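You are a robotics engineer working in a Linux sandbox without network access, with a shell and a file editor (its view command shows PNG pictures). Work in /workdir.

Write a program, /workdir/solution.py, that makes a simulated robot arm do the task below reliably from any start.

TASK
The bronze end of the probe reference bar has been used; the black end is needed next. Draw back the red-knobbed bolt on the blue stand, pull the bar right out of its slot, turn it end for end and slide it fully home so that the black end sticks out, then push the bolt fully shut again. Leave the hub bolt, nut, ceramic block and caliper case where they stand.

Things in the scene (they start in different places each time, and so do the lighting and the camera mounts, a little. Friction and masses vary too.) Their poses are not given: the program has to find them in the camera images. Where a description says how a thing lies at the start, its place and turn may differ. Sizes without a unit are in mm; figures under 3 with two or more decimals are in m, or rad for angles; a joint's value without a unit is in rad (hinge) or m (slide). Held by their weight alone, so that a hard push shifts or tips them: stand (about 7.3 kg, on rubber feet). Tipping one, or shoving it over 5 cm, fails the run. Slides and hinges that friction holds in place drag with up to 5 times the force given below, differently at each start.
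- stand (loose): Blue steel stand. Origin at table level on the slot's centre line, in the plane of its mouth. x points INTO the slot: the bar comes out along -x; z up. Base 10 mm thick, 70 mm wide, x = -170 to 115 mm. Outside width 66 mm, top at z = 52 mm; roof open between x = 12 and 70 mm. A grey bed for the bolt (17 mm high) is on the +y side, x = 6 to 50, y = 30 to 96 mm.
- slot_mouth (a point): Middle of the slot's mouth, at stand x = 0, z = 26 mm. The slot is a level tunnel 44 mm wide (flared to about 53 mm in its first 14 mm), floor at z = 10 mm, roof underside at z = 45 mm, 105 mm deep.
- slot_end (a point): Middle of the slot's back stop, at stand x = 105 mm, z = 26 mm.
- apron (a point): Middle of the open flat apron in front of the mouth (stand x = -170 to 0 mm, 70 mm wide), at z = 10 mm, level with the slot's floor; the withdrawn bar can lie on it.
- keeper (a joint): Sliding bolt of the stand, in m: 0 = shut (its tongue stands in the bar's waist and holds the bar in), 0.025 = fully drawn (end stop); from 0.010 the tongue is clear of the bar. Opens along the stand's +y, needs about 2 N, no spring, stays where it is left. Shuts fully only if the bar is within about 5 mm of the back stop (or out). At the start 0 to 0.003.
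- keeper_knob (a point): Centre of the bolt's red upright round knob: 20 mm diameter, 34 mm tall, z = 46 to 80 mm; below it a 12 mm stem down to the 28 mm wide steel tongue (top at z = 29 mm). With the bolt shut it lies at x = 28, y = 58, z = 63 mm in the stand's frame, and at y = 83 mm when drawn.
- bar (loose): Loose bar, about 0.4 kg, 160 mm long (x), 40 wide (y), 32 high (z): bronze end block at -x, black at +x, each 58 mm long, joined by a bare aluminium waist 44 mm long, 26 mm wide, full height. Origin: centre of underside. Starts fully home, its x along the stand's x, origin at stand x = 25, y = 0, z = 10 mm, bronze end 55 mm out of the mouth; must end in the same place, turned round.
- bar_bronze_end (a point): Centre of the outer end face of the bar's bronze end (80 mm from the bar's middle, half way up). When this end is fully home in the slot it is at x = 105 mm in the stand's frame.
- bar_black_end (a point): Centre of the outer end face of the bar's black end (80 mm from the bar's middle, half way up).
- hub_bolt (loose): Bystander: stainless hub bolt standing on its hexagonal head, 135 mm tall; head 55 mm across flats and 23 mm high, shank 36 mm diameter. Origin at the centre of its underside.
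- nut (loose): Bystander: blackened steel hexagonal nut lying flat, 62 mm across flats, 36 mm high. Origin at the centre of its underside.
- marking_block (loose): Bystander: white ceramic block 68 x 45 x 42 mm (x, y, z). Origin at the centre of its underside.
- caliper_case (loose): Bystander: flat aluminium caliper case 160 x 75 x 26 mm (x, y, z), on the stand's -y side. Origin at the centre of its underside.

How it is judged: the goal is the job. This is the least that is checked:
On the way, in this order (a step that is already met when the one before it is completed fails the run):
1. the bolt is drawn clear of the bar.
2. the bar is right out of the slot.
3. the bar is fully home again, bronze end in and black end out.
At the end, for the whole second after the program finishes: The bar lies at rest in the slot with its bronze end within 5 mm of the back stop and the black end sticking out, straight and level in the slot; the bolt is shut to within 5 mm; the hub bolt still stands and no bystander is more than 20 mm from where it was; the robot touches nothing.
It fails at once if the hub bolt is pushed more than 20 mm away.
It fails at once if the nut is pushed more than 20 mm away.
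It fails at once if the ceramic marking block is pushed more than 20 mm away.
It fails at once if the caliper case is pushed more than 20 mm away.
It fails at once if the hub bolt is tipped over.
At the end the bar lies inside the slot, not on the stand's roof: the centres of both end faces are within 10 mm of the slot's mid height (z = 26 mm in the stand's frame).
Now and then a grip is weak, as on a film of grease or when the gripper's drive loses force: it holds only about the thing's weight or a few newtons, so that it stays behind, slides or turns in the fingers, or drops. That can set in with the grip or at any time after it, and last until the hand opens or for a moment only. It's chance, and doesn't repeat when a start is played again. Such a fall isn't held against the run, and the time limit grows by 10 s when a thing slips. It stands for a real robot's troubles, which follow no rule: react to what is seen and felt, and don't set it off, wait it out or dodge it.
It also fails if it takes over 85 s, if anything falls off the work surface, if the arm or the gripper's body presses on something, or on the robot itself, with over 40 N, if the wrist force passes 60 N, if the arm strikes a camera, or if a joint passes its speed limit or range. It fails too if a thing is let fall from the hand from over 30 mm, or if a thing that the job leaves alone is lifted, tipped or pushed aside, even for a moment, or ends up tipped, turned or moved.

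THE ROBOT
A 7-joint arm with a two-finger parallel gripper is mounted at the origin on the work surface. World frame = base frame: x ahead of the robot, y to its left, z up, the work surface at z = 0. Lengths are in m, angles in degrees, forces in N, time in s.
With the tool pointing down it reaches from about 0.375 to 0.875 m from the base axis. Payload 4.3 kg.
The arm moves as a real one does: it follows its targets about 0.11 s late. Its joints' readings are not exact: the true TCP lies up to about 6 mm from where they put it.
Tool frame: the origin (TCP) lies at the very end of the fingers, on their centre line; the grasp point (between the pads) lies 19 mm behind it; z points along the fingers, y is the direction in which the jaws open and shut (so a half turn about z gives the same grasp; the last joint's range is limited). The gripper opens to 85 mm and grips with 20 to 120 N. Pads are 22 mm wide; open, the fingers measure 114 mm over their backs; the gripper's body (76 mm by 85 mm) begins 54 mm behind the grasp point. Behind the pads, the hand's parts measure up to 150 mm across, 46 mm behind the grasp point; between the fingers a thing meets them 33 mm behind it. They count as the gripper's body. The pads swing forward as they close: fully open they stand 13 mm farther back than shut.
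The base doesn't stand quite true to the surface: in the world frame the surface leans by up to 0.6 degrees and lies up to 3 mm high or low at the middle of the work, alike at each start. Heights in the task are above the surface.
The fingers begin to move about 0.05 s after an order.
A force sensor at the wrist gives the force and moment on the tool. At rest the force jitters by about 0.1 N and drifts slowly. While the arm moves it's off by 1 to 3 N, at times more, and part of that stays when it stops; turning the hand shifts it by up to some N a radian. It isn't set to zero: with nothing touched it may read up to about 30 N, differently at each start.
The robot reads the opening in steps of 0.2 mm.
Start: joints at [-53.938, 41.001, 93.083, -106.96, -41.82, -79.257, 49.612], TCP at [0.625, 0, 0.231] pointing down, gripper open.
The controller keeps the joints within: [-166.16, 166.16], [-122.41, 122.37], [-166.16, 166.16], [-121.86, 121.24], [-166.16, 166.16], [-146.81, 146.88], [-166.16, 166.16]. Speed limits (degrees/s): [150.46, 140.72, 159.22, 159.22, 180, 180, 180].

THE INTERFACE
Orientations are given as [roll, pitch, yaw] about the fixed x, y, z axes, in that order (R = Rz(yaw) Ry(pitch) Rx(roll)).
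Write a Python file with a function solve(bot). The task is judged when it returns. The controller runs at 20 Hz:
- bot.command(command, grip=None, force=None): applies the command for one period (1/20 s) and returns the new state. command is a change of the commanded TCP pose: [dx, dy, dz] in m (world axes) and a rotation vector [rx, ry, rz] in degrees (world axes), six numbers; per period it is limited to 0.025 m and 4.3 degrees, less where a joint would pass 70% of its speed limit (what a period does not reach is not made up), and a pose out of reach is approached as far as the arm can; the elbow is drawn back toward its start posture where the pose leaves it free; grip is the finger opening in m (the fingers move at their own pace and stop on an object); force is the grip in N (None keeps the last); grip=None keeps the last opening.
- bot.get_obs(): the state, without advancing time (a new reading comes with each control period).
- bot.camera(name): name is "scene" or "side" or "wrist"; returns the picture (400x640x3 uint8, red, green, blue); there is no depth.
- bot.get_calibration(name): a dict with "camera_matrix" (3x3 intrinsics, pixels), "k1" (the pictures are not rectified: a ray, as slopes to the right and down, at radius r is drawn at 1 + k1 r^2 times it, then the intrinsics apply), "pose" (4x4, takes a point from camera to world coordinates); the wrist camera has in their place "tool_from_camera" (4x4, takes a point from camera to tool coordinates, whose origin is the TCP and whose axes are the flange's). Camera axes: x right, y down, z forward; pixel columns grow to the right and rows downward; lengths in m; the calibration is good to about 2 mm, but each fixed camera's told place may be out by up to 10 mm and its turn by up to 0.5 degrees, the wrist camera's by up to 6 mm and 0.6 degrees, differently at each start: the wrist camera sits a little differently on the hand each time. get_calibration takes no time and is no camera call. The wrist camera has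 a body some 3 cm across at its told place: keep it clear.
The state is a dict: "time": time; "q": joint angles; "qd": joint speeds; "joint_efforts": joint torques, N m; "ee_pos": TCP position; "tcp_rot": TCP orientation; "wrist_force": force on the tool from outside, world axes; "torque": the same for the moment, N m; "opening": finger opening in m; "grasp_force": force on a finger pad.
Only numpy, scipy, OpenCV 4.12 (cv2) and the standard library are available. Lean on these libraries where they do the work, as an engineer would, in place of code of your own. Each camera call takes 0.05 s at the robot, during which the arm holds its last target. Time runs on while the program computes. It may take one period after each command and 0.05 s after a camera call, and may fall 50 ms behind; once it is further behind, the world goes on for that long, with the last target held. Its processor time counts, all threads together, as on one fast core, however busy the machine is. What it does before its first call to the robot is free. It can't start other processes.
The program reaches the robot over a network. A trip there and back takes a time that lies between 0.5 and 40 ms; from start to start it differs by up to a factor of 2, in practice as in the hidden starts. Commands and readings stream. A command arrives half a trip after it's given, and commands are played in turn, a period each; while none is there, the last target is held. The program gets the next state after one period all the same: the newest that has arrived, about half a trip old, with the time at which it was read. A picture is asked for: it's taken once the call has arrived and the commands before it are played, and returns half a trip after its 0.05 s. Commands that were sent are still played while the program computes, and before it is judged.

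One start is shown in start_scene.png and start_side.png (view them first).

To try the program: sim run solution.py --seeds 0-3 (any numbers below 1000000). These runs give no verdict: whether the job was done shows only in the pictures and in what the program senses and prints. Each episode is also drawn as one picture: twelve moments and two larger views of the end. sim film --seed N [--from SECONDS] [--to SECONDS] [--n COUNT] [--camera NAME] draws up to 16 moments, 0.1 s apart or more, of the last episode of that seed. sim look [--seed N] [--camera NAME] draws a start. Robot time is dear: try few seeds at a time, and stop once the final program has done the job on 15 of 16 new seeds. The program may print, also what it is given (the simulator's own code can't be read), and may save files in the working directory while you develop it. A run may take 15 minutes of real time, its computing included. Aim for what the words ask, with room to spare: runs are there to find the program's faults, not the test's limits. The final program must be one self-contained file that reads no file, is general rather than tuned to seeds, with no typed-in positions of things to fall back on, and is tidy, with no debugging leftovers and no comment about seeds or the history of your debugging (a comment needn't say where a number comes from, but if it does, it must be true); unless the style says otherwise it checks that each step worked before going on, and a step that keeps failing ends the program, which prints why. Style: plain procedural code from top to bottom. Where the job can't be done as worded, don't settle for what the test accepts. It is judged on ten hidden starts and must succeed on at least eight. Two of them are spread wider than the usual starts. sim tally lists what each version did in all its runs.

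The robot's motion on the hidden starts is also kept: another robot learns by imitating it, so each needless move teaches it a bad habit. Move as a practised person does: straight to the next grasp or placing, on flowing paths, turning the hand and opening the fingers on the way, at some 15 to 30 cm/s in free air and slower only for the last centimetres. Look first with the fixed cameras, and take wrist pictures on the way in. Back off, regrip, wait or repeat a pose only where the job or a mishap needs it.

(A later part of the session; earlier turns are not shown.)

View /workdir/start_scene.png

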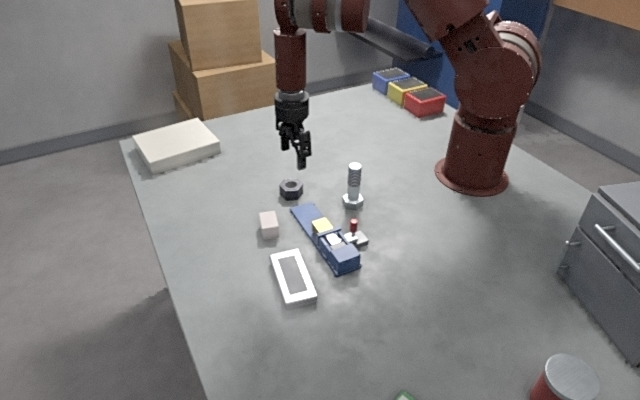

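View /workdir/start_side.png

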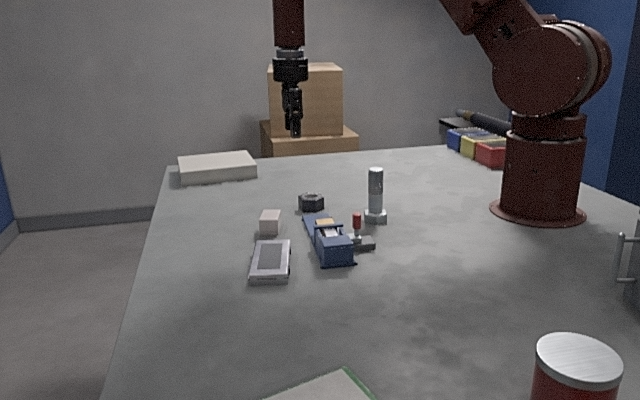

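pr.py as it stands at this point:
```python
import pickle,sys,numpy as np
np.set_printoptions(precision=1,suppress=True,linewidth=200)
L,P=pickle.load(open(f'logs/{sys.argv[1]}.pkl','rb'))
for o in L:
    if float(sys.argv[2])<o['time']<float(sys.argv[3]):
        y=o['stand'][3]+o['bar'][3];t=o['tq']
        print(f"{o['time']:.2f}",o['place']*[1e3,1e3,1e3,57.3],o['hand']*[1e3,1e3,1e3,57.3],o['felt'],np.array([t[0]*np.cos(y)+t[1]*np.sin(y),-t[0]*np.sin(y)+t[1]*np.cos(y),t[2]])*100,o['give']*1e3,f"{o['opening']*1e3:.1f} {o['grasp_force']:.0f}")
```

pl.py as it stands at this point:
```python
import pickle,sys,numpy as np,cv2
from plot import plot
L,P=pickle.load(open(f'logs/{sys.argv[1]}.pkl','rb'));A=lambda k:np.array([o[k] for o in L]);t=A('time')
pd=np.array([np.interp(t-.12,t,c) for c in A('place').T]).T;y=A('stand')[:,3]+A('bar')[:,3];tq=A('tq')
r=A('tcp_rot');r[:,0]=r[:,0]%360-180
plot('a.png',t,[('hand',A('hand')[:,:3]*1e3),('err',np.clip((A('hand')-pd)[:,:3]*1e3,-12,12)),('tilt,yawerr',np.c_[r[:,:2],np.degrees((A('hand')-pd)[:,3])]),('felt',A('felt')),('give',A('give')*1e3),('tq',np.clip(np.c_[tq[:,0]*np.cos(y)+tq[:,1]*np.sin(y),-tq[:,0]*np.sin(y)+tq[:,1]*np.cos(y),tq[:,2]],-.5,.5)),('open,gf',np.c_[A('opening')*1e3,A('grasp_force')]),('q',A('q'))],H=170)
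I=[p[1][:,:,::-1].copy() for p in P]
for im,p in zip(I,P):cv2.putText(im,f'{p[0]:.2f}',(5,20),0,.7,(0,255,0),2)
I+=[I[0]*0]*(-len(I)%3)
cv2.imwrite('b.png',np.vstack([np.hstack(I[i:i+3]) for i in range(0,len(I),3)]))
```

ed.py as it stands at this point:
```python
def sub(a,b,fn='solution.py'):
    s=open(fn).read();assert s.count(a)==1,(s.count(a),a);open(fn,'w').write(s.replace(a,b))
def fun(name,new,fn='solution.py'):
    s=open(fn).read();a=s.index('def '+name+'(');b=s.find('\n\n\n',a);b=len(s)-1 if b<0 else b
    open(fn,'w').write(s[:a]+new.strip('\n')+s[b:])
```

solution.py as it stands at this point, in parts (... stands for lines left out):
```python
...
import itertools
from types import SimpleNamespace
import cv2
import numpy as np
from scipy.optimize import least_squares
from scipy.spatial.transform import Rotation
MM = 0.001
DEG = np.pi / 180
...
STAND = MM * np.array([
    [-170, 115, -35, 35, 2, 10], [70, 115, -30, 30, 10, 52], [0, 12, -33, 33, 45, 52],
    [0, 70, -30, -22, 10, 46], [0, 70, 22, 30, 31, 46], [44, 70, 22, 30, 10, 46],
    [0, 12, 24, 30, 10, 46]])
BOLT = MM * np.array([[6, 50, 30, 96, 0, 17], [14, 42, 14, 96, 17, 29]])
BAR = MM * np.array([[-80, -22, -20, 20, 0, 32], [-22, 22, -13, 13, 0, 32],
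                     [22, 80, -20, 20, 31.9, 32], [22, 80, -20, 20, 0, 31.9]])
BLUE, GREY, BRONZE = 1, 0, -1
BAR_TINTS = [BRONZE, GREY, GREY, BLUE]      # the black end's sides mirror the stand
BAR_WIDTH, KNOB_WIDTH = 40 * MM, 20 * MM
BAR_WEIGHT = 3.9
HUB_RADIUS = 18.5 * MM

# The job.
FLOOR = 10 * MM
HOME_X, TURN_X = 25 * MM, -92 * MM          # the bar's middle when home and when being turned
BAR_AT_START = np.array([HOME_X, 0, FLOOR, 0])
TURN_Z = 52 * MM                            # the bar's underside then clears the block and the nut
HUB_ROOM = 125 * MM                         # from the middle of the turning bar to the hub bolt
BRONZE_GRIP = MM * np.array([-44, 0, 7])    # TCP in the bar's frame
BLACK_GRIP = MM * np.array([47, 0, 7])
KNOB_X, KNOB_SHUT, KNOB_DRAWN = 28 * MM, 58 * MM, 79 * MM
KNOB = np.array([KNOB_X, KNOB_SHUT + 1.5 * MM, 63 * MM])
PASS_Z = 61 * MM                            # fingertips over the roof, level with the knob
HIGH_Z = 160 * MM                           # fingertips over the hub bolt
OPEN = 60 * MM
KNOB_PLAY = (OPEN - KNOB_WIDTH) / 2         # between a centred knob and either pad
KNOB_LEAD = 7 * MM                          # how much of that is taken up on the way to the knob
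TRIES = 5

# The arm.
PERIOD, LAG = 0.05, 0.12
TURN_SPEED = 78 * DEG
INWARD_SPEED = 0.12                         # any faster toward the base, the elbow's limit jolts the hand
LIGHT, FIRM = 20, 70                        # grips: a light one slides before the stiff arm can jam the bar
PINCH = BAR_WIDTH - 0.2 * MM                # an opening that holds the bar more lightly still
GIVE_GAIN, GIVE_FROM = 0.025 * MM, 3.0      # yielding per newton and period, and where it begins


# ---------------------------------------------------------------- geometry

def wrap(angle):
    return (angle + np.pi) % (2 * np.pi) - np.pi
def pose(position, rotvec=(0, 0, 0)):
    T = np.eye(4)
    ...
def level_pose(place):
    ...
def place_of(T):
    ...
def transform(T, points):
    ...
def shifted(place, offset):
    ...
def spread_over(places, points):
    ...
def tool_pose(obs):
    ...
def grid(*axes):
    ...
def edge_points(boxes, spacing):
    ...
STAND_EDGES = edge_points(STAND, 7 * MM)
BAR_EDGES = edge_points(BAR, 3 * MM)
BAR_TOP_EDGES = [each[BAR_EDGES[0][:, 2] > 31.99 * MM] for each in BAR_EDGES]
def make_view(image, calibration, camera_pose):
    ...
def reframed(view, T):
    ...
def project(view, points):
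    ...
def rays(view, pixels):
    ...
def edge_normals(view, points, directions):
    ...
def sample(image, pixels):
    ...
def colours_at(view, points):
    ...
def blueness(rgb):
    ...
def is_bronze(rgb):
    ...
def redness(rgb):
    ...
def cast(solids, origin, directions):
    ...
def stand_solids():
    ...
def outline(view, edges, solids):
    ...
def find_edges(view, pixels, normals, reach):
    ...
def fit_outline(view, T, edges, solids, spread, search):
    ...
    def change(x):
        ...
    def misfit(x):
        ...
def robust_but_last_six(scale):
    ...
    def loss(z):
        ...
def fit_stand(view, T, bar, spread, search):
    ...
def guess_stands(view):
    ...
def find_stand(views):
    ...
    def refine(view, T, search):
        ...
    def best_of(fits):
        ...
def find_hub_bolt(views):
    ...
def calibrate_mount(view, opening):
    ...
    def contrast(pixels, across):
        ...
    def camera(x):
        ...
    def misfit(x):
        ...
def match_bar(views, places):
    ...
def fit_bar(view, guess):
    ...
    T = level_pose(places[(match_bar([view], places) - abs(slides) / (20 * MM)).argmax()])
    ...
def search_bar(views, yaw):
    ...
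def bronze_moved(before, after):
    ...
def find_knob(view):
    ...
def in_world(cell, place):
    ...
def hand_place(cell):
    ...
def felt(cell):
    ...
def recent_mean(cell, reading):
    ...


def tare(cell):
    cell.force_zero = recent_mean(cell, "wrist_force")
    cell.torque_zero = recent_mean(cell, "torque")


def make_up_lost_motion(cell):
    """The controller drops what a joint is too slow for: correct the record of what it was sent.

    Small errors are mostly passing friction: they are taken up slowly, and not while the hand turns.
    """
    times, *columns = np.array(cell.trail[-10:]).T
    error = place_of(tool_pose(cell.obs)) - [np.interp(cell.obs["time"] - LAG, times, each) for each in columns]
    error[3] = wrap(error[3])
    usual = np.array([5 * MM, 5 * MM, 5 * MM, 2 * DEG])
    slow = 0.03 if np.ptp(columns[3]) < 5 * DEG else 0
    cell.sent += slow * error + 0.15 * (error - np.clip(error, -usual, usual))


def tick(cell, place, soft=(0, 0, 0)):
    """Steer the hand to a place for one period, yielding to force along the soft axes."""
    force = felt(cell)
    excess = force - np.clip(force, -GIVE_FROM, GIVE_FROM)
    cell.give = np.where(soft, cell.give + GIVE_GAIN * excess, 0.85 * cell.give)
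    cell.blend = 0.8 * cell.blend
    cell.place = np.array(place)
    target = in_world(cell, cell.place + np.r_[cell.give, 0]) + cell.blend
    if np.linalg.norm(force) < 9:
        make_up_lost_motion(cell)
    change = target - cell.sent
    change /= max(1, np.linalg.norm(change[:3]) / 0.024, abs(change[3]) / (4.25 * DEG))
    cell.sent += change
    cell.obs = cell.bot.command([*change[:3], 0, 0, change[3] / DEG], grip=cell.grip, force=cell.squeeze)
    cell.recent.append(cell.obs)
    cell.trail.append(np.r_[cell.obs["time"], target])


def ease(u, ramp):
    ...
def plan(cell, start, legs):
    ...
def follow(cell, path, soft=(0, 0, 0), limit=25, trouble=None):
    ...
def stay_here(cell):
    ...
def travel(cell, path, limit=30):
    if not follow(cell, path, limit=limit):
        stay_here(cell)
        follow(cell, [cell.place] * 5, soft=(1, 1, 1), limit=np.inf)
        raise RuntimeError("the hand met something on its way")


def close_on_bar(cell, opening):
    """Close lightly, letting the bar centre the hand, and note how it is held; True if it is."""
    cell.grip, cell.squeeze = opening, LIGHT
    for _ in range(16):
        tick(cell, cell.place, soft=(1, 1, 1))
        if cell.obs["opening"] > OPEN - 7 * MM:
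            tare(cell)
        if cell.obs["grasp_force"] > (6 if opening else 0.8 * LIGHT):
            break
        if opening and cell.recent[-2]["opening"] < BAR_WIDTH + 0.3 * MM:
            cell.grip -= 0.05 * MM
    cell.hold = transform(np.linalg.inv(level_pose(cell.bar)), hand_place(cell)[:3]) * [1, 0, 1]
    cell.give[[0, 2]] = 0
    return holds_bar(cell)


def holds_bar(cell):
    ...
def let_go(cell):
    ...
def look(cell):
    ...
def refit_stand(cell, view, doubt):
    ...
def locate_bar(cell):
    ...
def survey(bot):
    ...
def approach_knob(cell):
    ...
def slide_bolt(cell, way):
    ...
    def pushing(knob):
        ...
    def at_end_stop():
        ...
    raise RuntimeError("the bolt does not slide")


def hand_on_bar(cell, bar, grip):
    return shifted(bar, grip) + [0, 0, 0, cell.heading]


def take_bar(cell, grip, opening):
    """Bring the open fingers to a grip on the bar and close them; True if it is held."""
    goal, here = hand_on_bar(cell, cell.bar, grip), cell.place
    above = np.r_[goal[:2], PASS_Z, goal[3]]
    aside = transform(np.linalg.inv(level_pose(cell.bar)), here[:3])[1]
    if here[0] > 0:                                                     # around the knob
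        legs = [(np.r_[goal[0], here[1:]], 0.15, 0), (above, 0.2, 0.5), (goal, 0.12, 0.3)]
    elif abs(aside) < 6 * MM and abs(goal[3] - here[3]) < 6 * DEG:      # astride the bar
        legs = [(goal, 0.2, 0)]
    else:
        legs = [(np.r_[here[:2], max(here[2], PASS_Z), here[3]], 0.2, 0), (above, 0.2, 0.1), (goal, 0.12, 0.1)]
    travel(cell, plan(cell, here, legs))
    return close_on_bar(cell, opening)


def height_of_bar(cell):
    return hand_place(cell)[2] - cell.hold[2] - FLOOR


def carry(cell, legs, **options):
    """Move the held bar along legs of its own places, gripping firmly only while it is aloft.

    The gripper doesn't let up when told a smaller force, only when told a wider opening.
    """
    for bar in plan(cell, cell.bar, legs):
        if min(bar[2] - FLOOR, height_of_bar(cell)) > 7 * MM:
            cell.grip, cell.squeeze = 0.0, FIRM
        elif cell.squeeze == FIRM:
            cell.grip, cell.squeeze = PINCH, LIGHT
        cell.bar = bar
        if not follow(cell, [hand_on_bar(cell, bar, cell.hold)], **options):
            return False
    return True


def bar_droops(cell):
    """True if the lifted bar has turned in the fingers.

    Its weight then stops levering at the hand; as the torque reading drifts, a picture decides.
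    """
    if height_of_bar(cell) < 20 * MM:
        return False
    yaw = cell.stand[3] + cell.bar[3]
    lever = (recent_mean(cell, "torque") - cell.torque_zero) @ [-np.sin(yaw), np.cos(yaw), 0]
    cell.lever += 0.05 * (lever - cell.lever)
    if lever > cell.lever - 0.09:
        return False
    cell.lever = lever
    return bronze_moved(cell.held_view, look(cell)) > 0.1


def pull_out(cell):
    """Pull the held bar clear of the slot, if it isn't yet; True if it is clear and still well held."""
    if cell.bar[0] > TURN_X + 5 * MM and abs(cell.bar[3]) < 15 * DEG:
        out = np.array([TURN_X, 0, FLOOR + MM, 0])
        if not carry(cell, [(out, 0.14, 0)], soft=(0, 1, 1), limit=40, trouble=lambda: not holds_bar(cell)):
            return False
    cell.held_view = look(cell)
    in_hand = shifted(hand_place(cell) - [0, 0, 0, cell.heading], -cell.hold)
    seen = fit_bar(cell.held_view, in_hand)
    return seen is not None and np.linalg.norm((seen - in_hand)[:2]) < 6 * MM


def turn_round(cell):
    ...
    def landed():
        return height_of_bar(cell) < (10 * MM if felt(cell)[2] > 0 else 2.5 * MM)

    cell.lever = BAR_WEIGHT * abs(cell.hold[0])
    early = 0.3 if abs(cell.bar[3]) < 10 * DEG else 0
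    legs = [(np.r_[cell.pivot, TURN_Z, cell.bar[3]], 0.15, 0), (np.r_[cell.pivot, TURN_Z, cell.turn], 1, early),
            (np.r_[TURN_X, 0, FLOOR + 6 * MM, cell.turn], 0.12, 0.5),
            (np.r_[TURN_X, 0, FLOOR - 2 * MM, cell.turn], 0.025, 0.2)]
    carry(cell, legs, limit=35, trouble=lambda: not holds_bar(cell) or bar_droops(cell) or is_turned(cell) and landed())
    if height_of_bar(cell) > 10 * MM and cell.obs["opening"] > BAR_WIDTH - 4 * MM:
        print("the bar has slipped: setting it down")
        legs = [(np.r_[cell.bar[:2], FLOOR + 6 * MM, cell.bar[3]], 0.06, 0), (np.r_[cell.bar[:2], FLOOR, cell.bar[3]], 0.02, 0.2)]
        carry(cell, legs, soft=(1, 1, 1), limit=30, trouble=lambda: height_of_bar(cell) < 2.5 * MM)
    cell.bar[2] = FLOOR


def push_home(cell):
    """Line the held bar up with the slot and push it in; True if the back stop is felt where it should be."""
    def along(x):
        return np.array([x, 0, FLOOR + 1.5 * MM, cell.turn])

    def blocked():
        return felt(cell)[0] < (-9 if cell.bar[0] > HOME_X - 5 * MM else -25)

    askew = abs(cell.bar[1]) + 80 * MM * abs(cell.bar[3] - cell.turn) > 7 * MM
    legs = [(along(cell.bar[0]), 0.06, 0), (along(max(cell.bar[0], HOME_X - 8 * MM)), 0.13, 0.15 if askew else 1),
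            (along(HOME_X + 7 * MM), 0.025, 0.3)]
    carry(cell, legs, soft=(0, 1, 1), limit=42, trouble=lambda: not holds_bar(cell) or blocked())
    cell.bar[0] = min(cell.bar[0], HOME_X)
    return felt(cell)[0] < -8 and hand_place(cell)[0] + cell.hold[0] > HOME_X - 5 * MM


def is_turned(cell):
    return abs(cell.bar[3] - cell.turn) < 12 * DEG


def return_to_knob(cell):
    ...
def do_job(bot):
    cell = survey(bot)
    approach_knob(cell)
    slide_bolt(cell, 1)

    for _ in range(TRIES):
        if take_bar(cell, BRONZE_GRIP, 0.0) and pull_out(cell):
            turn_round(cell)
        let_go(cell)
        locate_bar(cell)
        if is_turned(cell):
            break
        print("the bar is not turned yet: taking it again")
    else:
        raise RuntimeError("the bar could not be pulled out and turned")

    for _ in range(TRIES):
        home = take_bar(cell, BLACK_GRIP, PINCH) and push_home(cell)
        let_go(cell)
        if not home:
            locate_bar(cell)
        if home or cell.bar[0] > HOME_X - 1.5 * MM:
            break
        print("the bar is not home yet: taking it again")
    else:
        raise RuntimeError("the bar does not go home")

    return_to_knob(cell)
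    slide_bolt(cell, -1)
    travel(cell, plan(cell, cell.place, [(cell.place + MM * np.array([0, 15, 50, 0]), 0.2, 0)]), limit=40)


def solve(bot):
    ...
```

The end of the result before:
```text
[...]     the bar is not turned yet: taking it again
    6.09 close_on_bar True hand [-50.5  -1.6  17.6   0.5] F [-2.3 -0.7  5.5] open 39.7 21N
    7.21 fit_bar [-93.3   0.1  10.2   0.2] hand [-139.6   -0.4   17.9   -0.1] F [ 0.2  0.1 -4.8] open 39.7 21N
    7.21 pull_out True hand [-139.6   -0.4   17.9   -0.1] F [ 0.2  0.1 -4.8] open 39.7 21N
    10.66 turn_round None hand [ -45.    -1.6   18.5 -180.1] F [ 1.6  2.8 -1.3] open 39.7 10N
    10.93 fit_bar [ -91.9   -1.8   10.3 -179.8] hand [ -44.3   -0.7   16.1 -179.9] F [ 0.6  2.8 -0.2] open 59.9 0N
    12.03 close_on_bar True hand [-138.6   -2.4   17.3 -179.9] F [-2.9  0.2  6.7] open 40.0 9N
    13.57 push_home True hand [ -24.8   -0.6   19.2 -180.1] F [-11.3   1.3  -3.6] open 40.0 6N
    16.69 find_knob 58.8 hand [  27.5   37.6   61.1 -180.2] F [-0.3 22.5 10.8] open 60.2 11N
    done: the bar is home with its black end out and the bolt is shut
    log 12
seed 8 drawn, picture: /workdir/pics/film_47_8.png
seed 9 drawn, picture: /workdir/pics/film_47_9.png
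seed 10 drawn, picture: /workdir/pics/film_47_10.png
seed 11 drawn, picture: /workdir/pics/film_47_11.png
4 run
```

```bash
cd /workdir; python3 pr.py 11 11.1 12.2; echo; python3 pr.py 11 13.2 14.9; echo;  python3 pr.py 9 4.3 5.1; python3 pl.py 9
```

View /workdir/b.png

```text
11.13 [-136.7   -2.4   17.  -179.9] [-138.    -5.2   18.  -179.9] [-0.1  0.1  0.4] [ 2.6  2.3 -1.3] [-0. -0.  0.] 49.3 0
11.18 [-136.7   -2.4   17.  -179.9] [-137.8   -5.8   18.9 -179.9] [-0.5  0.7  0.8] [-22.8 -11.6   2.3] [-0. -0.  0.] 41.8 1
11.23 [-136.7   -2.4   17.  -179.9] [-137.4   -5.8   19.2 -179.8] [-0.6 -0.6 -2.6] [ 5.2 -3.4 -2.7] [-0. -0.  0.] 40.2 15
11.28 [-137.3   -2.3   19.2 -179.9] [-136.9   -5.3   19.  -179.8] [-2.8 -2.3 11.3] [ 38.4 -47.6  -5.3] [ 0. -0.  0.] 40.2 16
11.33 [-136.7   -1.9   19.5 -179.9] [-136.7   -5.1   19.  -179.7] [-2.1 -4.2 15.8] [ 72.8 -33.2  -8.1] [ 0.  -0.   0.2] 40.2 16
11.38 [-135.3   -1.2   19.9 -179.9] [-136.6   -4.5   19.3 -179.7] [-0.7 -0.5 -3.4] [10.5 -4.9 -2.7] [ 0.  -0.   0.5] 40.2 15
11.43 [-132.6   -0.5   20.4 -180. ] [-136.1   -3.6   19.7 -179.8] [-0.5 -0.2 -3.5] [  7.5 -13.   -1.7] [ 0.  -0.   0.5] 40.2 15
11.48 [-128.8   -0.1   20.7 -180. ] [-135.2   -2.6   20.1 -180. ] [-1.5 -0.1 -2.8] [  5.1 -20.3  -2.2] [ 0.  -0.   0.5] 40.2 15
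11.53 [-123.7   -0.    20.7 -180. ] [-133.2   -1.7   20.  -180.1] [-1.7 -0.8 -3.2] [ 10.6 -18.2  -3. ] [ 0.  -0.   0.5] 40.2 15
11.58 [-117.8   -0.    20.7 -180. ] [-130.    -0.1   19.3 -180.2] [-1.9  0.2 -2.7] [  8.1 -17.7  -2. ] [ 0.  -0.   0.5] 40.2 15
11.63 [-111.4   -0.    20.7 -180. ] [-125.8    1.4   18.8 -180.2] [-3.6 -0.  10.7] [ 31.3 -62.4  -3. ] [ 0.  -0.   0.5] 40.2 11
11.68 [-104.9   -0.    20.7 -180. ] [-121.5    3.1   18.8 -180.2] [-2.6  0.   3. ] [ 34.4 -42.1 -11.8] [ 0.  -0.   0.7] 40.0 9
11.73 [ -98.4   -0.    20.7 -180. ] [-116.4    4.4   18.9 -180.3] [-6.1 -2.9 -2.7] [  62.9 -128.8  -12.9] [ 0.  -0.   0.7] 40.0 6
11.78 [ -91.9   -0.    20.7 -180. ] [-110.8    4.9   19.2 -180.4] [-12.7  -2.9  -0.9] [  62.8 -231.5  -15.7] [ 0.  -0.   0.7] 40.0 7
11.83 [ -85.4   -0.    20.7 -180. ] [-105.2    4.8   19.6 -180.4] [-12.6  -2.9  -0.1] [  55.  -226.7  -14.8] [ 0.  -0.   0.7] 40.0 7
11.88 [ -78.9   -0.    20.7 -180. ] [ -99.1    4.6   20.  -180.4] [-11.7  -2.1   0. ] [  52.3 -211.8  -11.3] [ 0.  -0.   0.7] 40.0 6
11.93 [ -72.4   -0.    20.7 -180. ] [ -92.6    4.5   20.2 -180.3] [-9.5 -1.7 -0.1] [  35.5 -172.5   -6.3] [ 0.  -0.   0.7] 40.0 5
11.98 [ -65.9   -0.    20.7 -180. ] [ -85.6    4.3   20.3 -180.3] [-8.  -1.6  0.4] [  24.8 -132.9   -3. ] [ 0.  -0.   0.7] 40.0 4
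12.03 [ -59.4   -0.    20.7 -180. ] [ -78.6    4.1   20.3 -180.3] [-2.9 -0.1  0.9] [  7.1 -32.7  -1. ] [ 0.  -0.   0.7] 40.0 1
12.08 [ -52.9   -0.    20.7 -180. ] [ -71.3    4.    20.1 -180.2] [ 0.3  0.2 -0.2] [1.7 2.  0.5] [ 0.  -0.   0.7] 39.7 0
12.13 [ -46.7   -0.    20.7 -180. ] [ -64.1    3.9   20.  -180.2] [ 0.8  0.3 -0.6] [1.1 3.2 0.3] [ 0.  -0.   0.7] 39.7 0
12.18 [ -46.7   -0.    20.7 -180. ] [ -57.2    3.6   19.9 -180.2] [-0.   0.4 -0.5] [ 1.2  0.4 -0.2] [ 0.  -0.   0.7] 39.7 0

13.21 [-105.6    3.7   17.  -180.3] [-107.6    1.2   17.8 -180.6] [-0.1  0.   0.7] [4.9 5.1 0.5] [ 0.  -0.   0.1] 41.8 0
13.26 [-105.6    3.7   17.  -180.3] [-106.9    0.6   18.6 -180.4] [-7.5  0.7 -3.5] [ -10.9 -131.7   18.7] [ 0.  -0.   0.1] 40.2 13
13.31 [-106.8    3.6   18.6 -180.3] [-106.1    0.4   19.  -180.2] [-0.1 -1.3 -3.2] [ 27.4  -6.9 -13.1] [ 0. -0. -0.] 40.0 12
13.36 [-106.3    3.    18.9 -180.3] [-105.3    0.7   19.1 -180.2] [ 0.6 -1.5 -3.5] [ 27.8  -2.4 -16.5] [ 0. -0. -0.] 40.0 10
13.41 [-104.8    1.8   19.3 -180.2] [-104.9    1.3   19.2 -180.1] [ 1.3 -0.7 -3.6] [19.4 10.3 -9.9] [ 0. -0. -0.] 40.0 8
13.46 [-102.2    0.7   19.8 -180.1] [-104.8    1.8   19.5 -180.1] [ 0.1 -0.6 -3.4] [16.3 -8.8 -7.9] [ 0. -0. -0.] 40.0 7
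13.51 [ -98.3    0.1   20.  -180. ] [-104.4    1.7   19.7 -180.1] [ 0.2  0.6 -4. ] [-6.9 -7.8  4.2] [ 0.  -0.  -0.1] 40.0 7
13.56 [ -93.3   -0.    20.1 -180. ] [-103.3    1.    20.  -180.2] [ 0.4 -0.  -3.6] [ -1.8 -10.4   2.9] [ 0.  -0.  -0.1] 40.0 7
13.61 [ -87.3   -0.    20.1 -180. ] [-101.6    0.4   20.1 -180.3] [-0.  -1.  -3.8] [  4.8 -11.8  -1.1] [ 0.  -0.  -0.1] 40.0 6
13.66 [ -80.9   -0.    20.1 -180. ] [ -98.5    0.5   19.9 -180.5] [-1.  -0.8 -3.3] [  6.7 -14.9  -0.8] [ 0.  -0.  -0.1] 40.0 6
13.71 [ -74.4   -0.    20.1 -180. ] [ -93.3    1.7   19.  -180.5] [-1.  -0.5 -2.3] [ 6.9 -1.8  0.7] [ 0.  -0.  -0.1] 40.0 6
13.76 [ -67.9   -0.    20.1 -180. ] [ -86.5    3.2   18.  -180.4] [-4.6 -1.7 14.9] [ 29.2 -88.8  -5.7] [ 0.  -0.  -0.1] 40.0 8
13.81 [ -61.4   -0.    20.1 -180. ] [ -79.     3.6   17.6 -180.3] [-5.9 -3.6 19.6] [  75.6 -114.2  -34.3] [ 0.  -0.   0.2] 40.0 11
13.86 [ -54.9   -0.    20.1 -180. ] [ -71.3    3.    17.7 -180.1] [ 0.  -3.4 -3.2] [ 57.2  -9.6 -24. ] [ 0.  -0.   0.6] 40.0 9
13.91 [ -48.6   -0.    20.1 -180. ] [ -63.6    2.8   18.  -180. ] [-0.3 -3.5 -3.4] [ 67.6 -17.3 -27.4] [ 0.  -0.   0.6] 40.0 9
13.96 [ -43.    -0.    20.1 -180. ] [ -56.4    2.6   18.4 -180. ] [-0.2 -3.5 -4.5] [ 56.1 -24.  -19.6] [ 0.  -0.   0.6] 40.0 8
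14.01 [ -38.3   -0.    20.1 -180. ] [ -49.7    2.2   18.9 -179.9] [ 1.2 -0.1 -3.6] [13.7 -3.4 -3.4] [ 0.  -0.1  0.5] 40.0 7
14.06 [ -34.7   -0.    20.1 -180. ] [ -43.9    1.8   19.5 -179.9] [ 1.1 -0.  -3.2] [-2.4  1.1  1.7] [ 0.  -0.1  0.5] 40.0 6
14.11 [ -32.2   -0.    20.1 -180. ] [ -38.8    1.1   20.  -179.8] [ 2.1 -0.3 -3.2] [1.6 0.  1.4] [ 0.  -0.1  0.5] 40.0 6
14.16 [ -30.5   -0.    20.1 -180. ] [ -34.8    0.6   20.4 -179.8] [ 1.2 -0.3 -3.8] [0.8 2.3 0.7] [ 0.  -0.1  0.5] 40.0 6
14.21 [ -29.4   -0.    20.1 -180. ] [ -31.7    0.1   20.6 -179.8] [ 1.1  0.1 -3.4] [0.8 0.8 1.1] [ 0.  -0.1  0.5] 40.0 6
14.26 [ -28.3   -0.    20.1 -180. ] [ -29.8   -0.2   20.7 -179.8] [ 1.2  0.2 -4.1] [1.4 0.6 1.3] [ 0.  -0.1  0.5] 40.0 6
14.31 [ -27.1   -0.    20.1 -180. ] [ -28.7   -0.5   20.8 -179.9] [ 1.1 -0.2 -4. ] [-1.5  0.2  1.5] [ 0.  -0.1  0.5] 40.0 6
14.36 [ -25.9   -0.    20.1 -180. ] [ -28.3   -0.6   20.9 -180. ] [ 0.5 -0.5 -3.9] [-2.7 -4.8  1. ] [ 0.  -0.1  0.4] 40.0 6
14.41 [ -24.6   -0.    20.1 -180. ] [ -27.9   -0.7   21.  -180. ] [ 0.2 -0.4 -3.9] [-1.3 -6.1  2.2] [ 0.  -0.1  0.4] 40.0 6
14.46 [ -23.4   -0.    20.1 -180. ] [ -27.2   -0.7   21.  -180.1] [ 0.1 -0.3 -3.7] [-0.1 -8.2  0.2] [ 0.  -0.1  0.4] 40.0 6
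14.51 [ -22.1   -0.    20.1 -180. ] [ -26.2   -0.6   20.9 -180.1] [ 0.2 -0.6 -3.9] [-0.  -6.2  1.1] [ 0.  -0.1  0.4] 40.0 6
14.56 [ -20.9   -0.    20.1 -180. ] [ -24.8   -0.4   20.7 -180.1] [ 0.3 -0.8 -3.2] [ 0.  -1.1  2.1] [ 0.  -0.1  0.3] 40.0 6
14.61 [ -19.6   -0.    20.1 -180. ] [ -23.2   -0.3   20.6 -180.1] [-0.  -0.6 -2.6] [-1.8  3.1  2.1] [ 0.  -0.1  0.3] 40.0 6
14.66 [ -18.6   -0.    20.1 -180. ] [ -21.4   -0.3   20.4 -180. ] [ 0.4  0.1 -2.2] [0.3 7.5 1.6] [ 0.  -0.1  0.3] 40.0 6
14.71 [ -17.7   -0.    20.1 -180. ] [ -19.8   -0.3   20.3 -180. ] [-0.1 -0.3 -2.3] [-3.3  7.8  0.2] [ 0.  -0.1  0.3] 40.0 6
14.76 [ -17.    -0.    20.1 -180. ] [ -18.4   -0.4   20.3 -180. ] [ 0.3 -0.1 -2.4] [-1.2  9.4  1.1] [ 0.  -0.1  0.3] 40.0 6
14.81 [ -16.6   -0.    20.1 -180. ] [ -17.2   -0.4   20.2 -180. ] [ 0.1 -0.1 -1.9] [-2.4 10.9  1. ] [ 0.  -0.1  0.3] 40.0 6
14.86 [ -16.4   -0.    20.1 -180. ] [ -16.7   -0.5   20.2 -179.9] [-10.6   0.9  -3.2] [ -15.3 -194.9   -0.1] [ 0.  -0.1  0.3] 40.0 6

4.33 [-19.    0.   17.8  -0. ] [-20.4  -0.1  22.3  -0.6] [-0.7  0.4  1.1] [0.5 1.  2.3] [-0.  0. -0.] 59.9 0
4.38 [-19.    0.   17.1  -0. ] [-21.5   1.2  17.5  -0.6] [-0.8 -0.1  0.1] [ 1.7  2.5 -0.3] [-0.  0. -0.] 59.9 0
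4.42 [-19.   0.  17.  -0.] [-21.7   1.9  14.5  -0.6] [-1.3 -0.4  0.5] [-0.2  0.3 -1.2] [-0.  0. -0.] 59.9 0
4.47 [-19.   0.  17.  -0.] [-21.4   2.   13.3  -0.5] [-0.5 -0.3  0.7] [ 0.5 -2.2  0.6] [-0.  0. -0.] 59.9 0
4.53 [-19.   0.  17.  -0.] [-21.4   1.6  13.3  -0.5] [ 0.1 -0.   0.8] [-1.8 -0.7 -0.4] [-0.  0. -0.] 56.5 0
4.58 [-19.   0.  17.  -0.] [-20.5   1.3  13.6  -0.5] [-0.6  0.1  0.2] [-0.2  2.4  1.6] [-0.  0. -0.] 49.3 0
4.62 [-19.   0.  17.  -0.] [-19.    1.   14.2  -0.4] [-2.1 -3.7  1.6] [-73.   63.9  -2.1] [-0.  0. -0.] 41.8 2
4.67 [-19.   0.  17.  -0.] [-18.2   0.7  14.9  -0.3] [-31.1  -3.1  -3.6] [-55.  568.2  12.2] [-0. -0. -0.] 39.7 21
4.72 [-18.3   0.   14.9  -0. ] [-18.4   0.6  15.3  -0.3] [-9.9  0.4 -4.5] [  7.8 198.   19.4] [ 0. -0. -0.] 39.7 21
4.78 [-18.9   0.   14.9  -0. ] [-18.4   0.5  15.4  -0.3] [-8.2  1.  -4.6] [ 14.1 174.3  22. ] [ 0.  -0.  -0.1] 39.7 21
4.83 [-20.5   0.   14.9  -0. ] [-18.3   0.4  15.4  -0.3] [-11.2   2.   -4. ] [ 36.3 221.8  39.4] [ 0.  -0.  -0.1] 39.7 21
4.88 [-23.3   0.   14.9  -0. ] [-18.5   0.1  15.5  -0.2] [-1.2  0.4 -3.4] [ 5.9 46.4  8. ] [ 0.  -0.  -0.1] 39.7 21
4.92 [-27.5   0.   15.   -0. ] [-19.   -0.   15.3  -0.2] [ 1.   0.  -3.1] [-1.8 10.   0.9] [ 0.  -0.  -0.1] 39.7 21
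4.97 [-32.9   0.   15.   -0. ] [-20.2   0.   15.   -0.3] [ 1.6 -0.  -2.5] [-0.7 -3.1  0.5] [ 0.  -0.  -0.1] 39.7 21
5.03 [-39.3   0.   15.1  -0. ] [-22.6   0.2  14.4  -0.2] [ 9.1 -0.  36.3] [ -14.6 -157.3   -1.8] [ 0.  -0.  -0.1] 39.7 26
5.08 [-46.2   0.   15.1  -0. ] [-25.9  -0.4  14.2  -0.1] [12.8  0.5 49.1] [   9.5 -187.8    1.7] [ 0.  -0.   0.7] 39.7 27
```

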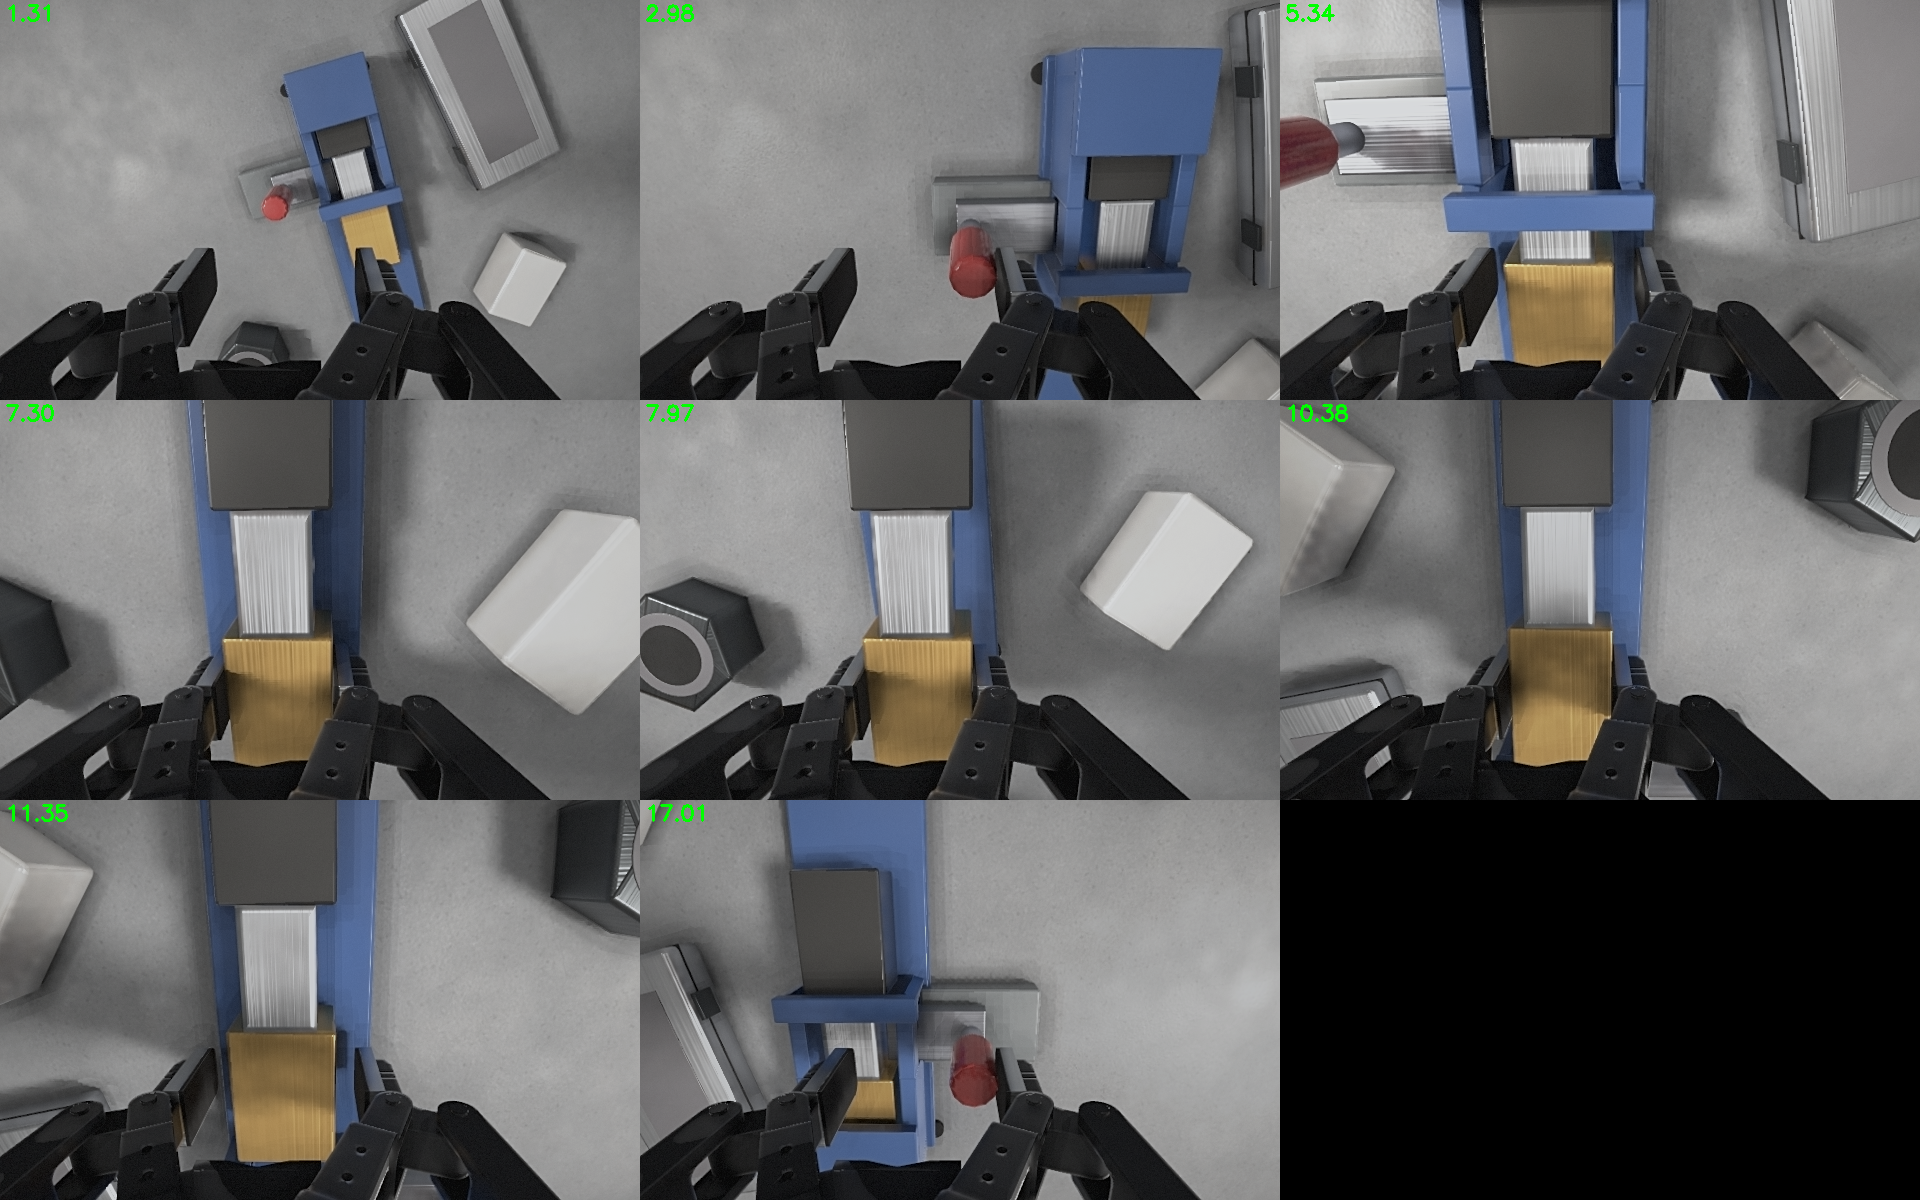

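```bash
cd /workdir; python3 - <<'E'
from ed import *
sub('''LIGHT, FIRM = 20, 70                        # grips: a light one slides before the stiff arm can jam the bar
PINCH = BAR_WIDTH - 0.2 * MM                # an opening that holds the bar more lightly still
''','''LIGHT, FIRM = 20, 70                        # grip forces
PINCH = BAR_WIDTH - 0.25 * MM               # a grip of some 10 N: it slides before the stiff arm can jam the bar
''')
fun('close_on_bar','''
def close_on_bar(cell):
    """Pinch the bar, letting it centre the hand, and note how it is held; True if it is."""
    cell.grip, cell.squeeze = PINCH, LIGHT
    for _ in range(16):
        tick(cell, cell.place, soft=(1, 1, 1))
        if cell.obs["opening"] > OPEN - 7 * MM:
            tare(cell)
        if cell.obs["opening"] < BAR_WIDTH + MM:
            if cell.obs["grasp_force"] > 6:
                break
            cell.grip -= 0.05 * MM
    cell.hold = transform(np.linalg.inv(level_pose(cell.bar)), hand_place(cell)[:3]) * [1, 0, 1]
    cell.give[[0, 2]] = 0
    return holds_bar(cell)
''')
sub("def take_bar(cell, grip, opening):","def take_bar(cell, grip):");sub("close_on_bar(cell, opening)\n","close_on_bar(cell)\n")
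sub("BRONZE_GRIP, 0.0)","BRONZE_GRIP)");sub("BLACK_GRIP, PINCH)","BLACK_GRIP)")
sub("[-44, 0, 7]","[-44, 0, 9]");sub("[47, 0, 7]","[49, 0, 9]");sub("TURN_Z = 52 * MM","TURN_Z = 54 * MM")
fun('carry','''
def carry(cell, legs, **options):
    """Move the held bar along legs of its own places, gripping harder as it leaves the apron.

    The gripper doesn't let up when told a smaller force, only when told a wider opening.
    """
    for bar in plan(cell, cell.bar, legs):
        if min(bar[2] - FLOOR, height_of_bar(cell)) > 5 * MM:
            cell.grip, cell.squeeze = 0.0, FIRM
        elif bar[2] > max(cell.bar[2], FLOOR + 7 * MM):
            cell.grip = 0.0
        elif cell.squeeze == FIRM:
            cell.grip, cell.squeeze = PINCH, LIGHT
        cell.bar = bar
        if not follow(cell, [hand_on_bar(cell, bar, cell.hold)], **options):
            return False
    return True
''')
sub("> 5 * MM:\n            cell.grip, cell.squeeze = 0.0, FIRM","> 7 * MM:\n            cell.grip, cell.squeeze = 0.0, FIRM")
sub('''        out = np.array([TURN_X, 0, FLOOR + MM, 0])
        if not carry(cell, [(out, 0.14, 0)], soft=(0, 1, 1), limit=40, trouble''','''        legs = [(cell.bar + [0, 0, 2 * MM, 0], 0.02, 0), (np.array([TURN_X, 0, FLOOR + 2 * MM, 0]), 0.13, 1)]
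        if not carry(cell, legs, soft=(0, 1, 1), limit=42, trouble''')
fun('push_home','''
def push_home(cell):
    """Line the held bar up with the slot and push it in; True if the back stop is felt where it should be."""
    def along(x):
        return np.array([max(x, cell.bar[0]), 0, FLOOR + 1.5 * MM, cell.turn])

    def blocked():
        return felt(cell)[0] < (-9 if cell.bar[0] > HOME_X - 5 * MM else -16)

    askew = abs(cell.bar[1]) + 80 * MM * abs(cell.bar[3] - cell.turn) > 7 * MM
    legs = [(along(-np.inf), 0.06, 0), (along(NOSE_IN_X), 0.05, 0.15 if askew else 1),
            (along(HOME_X - 8 * MM), 0.12, 0.42), (along(HOME_X + 10 * MM), 0.028, 0.3)]
    carry(cell, legs, soft=(0, 1, 1), limit=42, trouble=lambda: not holds_bar(cell) or blocked())
    cell.bar[0] = min(cell.bar[0], HOME_X)
    return felt(cell)[0] < -8 and hand_place(cell)[0] + cell.hold[0] > HOME_X - 5 * MM
''')
sub("BAR_AT_START = ","NOSE_IN_X = -58 * MM                        # and when its leading end is through the flare\nBAR_AT_START = ")
sub("def make_up_lost_motion(cell):","def make_up_lost_motion(cell, gain):")
sub("slow = 0.03 if","slow = gain if")
sub("        make_up_lost_motion(cell)","        make_up_lost_motion(cell, 0.08 if soft[1] and not soft[0] else 0.03)")
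sub("look(cell)) > 0.1","look(cell)) > 0.08")
sub("    if height_of_bar(cell) < 20 * MM:\n        return False\n    yaw","    if height_of_bar(cell) < 20 * MM or is_turned(cell):\n        return False\n    yaw")
sub("else 2.5 * MM)","else 3 * MM)");sub("height_of_bar(cell) < 2.5 * MM","height_of_bar(cell) < 3 * MM")
s=open('wrap.txt').read().replace("print('log',k)","print('log',k,'maxF',max((round(float(np.linalg.norm(o['felt']))),round(o['time'],2)) for o in _L),'maxqd',max((round(float(np.max(abs(o['qd'])/[150,140,159,159,180,180,180])),2),round(o['time'],1)) for o in _L),'q7',round(min(o['q'][6] for o in _L)),round(max(o['q'][6] for o in _L)))");open('wrap.txt','w').write(s)
E
cat solution.py wrap.txt > dev.py; sim run dev.py --seeds 9-12 | grep -v drawn
```

```text
seed 9: ran (18.27 s, 0.12 s of it while the program computed)
  peaks (forces smoothed over 0.04 s; joint_speed as a share of its limit): {'wrist_N': 31.34, 'joint_speed': 0.79}
  printed:
    stand [642.7   2.5   0.5 110.1] pivot [-92.   0.] turn -180 yaw0 110
    3.55 find_knob 77.5 hand [27.3 97.9 61.5 -0.1] F [-4.8 -3.9  2. ] open 59.9 2N
    5.20 close_on_bar True hand [-16.5  -2.2  18.7  -0.2] F [ 0.4  0.  -2.6] open 40.2 18N
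    6.57 fit_bar [-93.   -1.3  12.5  -0.1] hand [-134.3   -1.2   20.5   -0.2] F [ 0.8 -0.2 -2.9] open 40.0 7N
    6.57 pull_out True hand [-134.3   -1.2   20.5   -0.2] F [ 0.8 -0.2 -2.9] open 40.0 7N
    9.97 turn_round None hand [ -49.9   -2.8   21.3 -180. ] F [-2.4  0.1 -0.6] open 39.7 12N
    10.23 fit_bar [ -90.9   -1.9   11.1 -179.8] hand [ -50.2   -0.8   16.2 -180.2] F [-3.2  0.8  0.6] open 59.9 0N
    11.33 close_on_bar True hand [-140.8   -5.5   21.1 -179.8] F [-0.6 -0.3 -2.6] open 40.0 15N
    13.18 push_home True hand [ -29.    -1.3   23.1 -180.1] F [-13.8   0.1  -2.8] open 40.0 7N
    16.41 find_knob 59.2 hand [  31.4   37.9   59.3 -180.5] F [ 5.  23.  13.4] open 60.2 11N
    done: the bar is home with its black end out and the bolt is shut
    log 16 maxF (33, 16.56) maxqd (0.78, 2.2) q7 -73 123
seed 10: ran (17.42 s, 0.14 s of it while the program computed)
  peaks (forces smoothed over 0.04 s; joint_speed as a share of its limit): {'wrist_N': 37.4, 'joint_speed': 0.71}
  printed:
    stand [583.   33.2  -0.9  67. ] pivot [-92.   0.] turn -180 yaw0 67
    3.01 find_knob 75.5 hand [24.8 95.9 62.3 -1. ] F [-7.3 -7.6  2.7] open 59.9 4N
    4.66 close_on_bar True hand [-18.6   0.9  16.5  -0.4] F [-15.1  -1.6  -1.9] open 40.0 8N
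    6.03 fit_bar [-94.2  -1.   12.5  -0. ] hand [-137.    -0.9   18.6   -0.1] F [ 0.5 -0.4 -2.1] open 40.0 8N
    6.03 pull_out True hand [-137.    -0.9   18.6   -0.1] F [ 0.5 -0.4 -2.1] open 40.0 8N
    9.43 turn_round None hand [ -46.8   -0.5   19.4 -180.3] F [ 2.6 -0.8 -2.9] open 39.7 13N
    9.68 fit_bar [-89.   -1.5  10.6 179.9] hand [ -48.4   -0.5   14.6 -180. ] F [ 3.4 -0.6  0.4] open 59.9 0N
    10.78 close_on_bar True hand [-138.9   -1.9   18.7 -180.2] F [-1.7 -0.3  7.9] open 40.0 9N
    12.53 push_home True hand [ -27.2   -0.6   21.1 -179.8] F [-12.9   2.3  -2.9] open 40.0 7N
    15.55 find_knob 59.5 hand [  28.8   38.1   61.3 -180. ] F [ 2.8 25.6 12.9] open 60.2 13N
    done: the bar is home with its black end out and the bolt is shut
    log 13 maxF (40, 15.7) maxqd (0.62, 1.6) q7 -40 150
seed 11: ran (17.52 s, 0.05 s of it while the program computed)
  peaks (forces smoothed over 0.04 s; joint_speed as a share of its limit): {'wrist_N': 25.95, 'joint_speed': 0.49}
  printed:
    stand [638.  -14.4   0.5  58.9] pivot [-92.   0.] turn -180 yaw0 59
    2.82 find_knob 76.8 hand [26.3 97.2 64.   1.3] F [-2.  -8.1  8.4] open 59.9 4N
    4.47 close_on_bar True hand [-18.    1.   17.3   0. ] F [-14.6   3.2  -2. ] open 40.0 7N
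    5.83 fit_bar [-94.7  -0.9  12.2   0.1] hand [-135.7   -1.3   19.4   -0.1] F [-0.6 -0.7 -1. ] open 40.0 10N
    5.83 pull_out True hand [-135.7   -1.3   19.4   -0.1] F [-0.6 -0.7 -1. ] open 40.0 10N
    9.22 turn_round None hand [ -47.9   -1.4   20.6 -180. ] F [1.  1.9 0.5] open 39.7 13N
    9.49 fit_bar [ -89.    -3.7   10.3 -179.7] hand [ -47.2   -2.8   15.2 -179.8] F [0.8 2.2 0.8] open 59.9 0N
    10.59 close_on_bar True hand [-138.1   -4.4   19.2 -179.8] F [-2.9 -0.6  6.2] open 40.0 10N
    12.54 push_home True hand [ -26.7   -0.4   20.9 -180.1] F [-18.5   3.1  -2.8] open 40.0 9N
    15.66 find_knob 59.0 hand [  27.2   37.7   61.1 -180.2] F [-0.6 23.8 12.3] open 60.2 12N
    done: the bar is home with its black end out and the bolt is shut
    log 14 maxF (27, 15.71) maxqd (0.48, 2.4) q7 -20 163
seed 12: ran (17.93 s, 0.12 s of it while the program computed)
  peaks (forces smoothed over 0.04 s; joint_speed as a share of its limit): {'wrist_N': 21.79, 'joint_speed': 0.71}
  printed:
    stand [481.5 222.7   0.9  69. ] pivot [-92.   0.] turn 180 yaw0 -111
    3.52 find_knob 79.5 hand [  28.8  100.9   62.6 -179. ] F [ 3.7 -4.3  2.9] open 59.9 2N
    5.17 close_on_bar True hand [ -19.7   -0.2   17.8 -179.5] F [ 1.2  0.4 -3.3] open 40.0 8N
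    6.54 fit_bar [-95.1  -3.7  14.4  -0.9] hand [-138.5   -2.4   21.3 -180.6] F [-0.9 -0.1 -2.3] open 40.0 8N
    6.54 pull_out True hand [-138.5   -2.4   21.3 -180.6] F [-0.9 -0.1 -2.3] open 40.0 8N
    9.79 turn_round None hand [-45.    0.9  20.7   0.3] F [-2.1  0.1 -1.8] open 39.7 12N
    10.06 fit_bar [-89.4  -2.6  10.3 179.7] hand [-47.4  -4.4  19.4   0. ] F [-2.2 -0.6  0.6] open 59.9 0N
    11.26 close_on_bar True hand [-138.5   -2.6   18.7   -0.2] F [-3.3 -0.8  9.6] open 40.0 7N
    13.21 push_home True hand [-24.8   1.5  21.1   0.2] F [-13.4  -0.1  -3.7] open 40.0 7N
    16.07 find_knob 58.0 hand [30.4 37.3 60.4  0.2] F [ 1.2 17.8 13.7] open 59.9 9N
    done: the bar is home with its black end out and the bolt is shut
    log 15 maxF (22, 16.12) maxqd (0.7, 2.2) q7 -48 166
4 run
```

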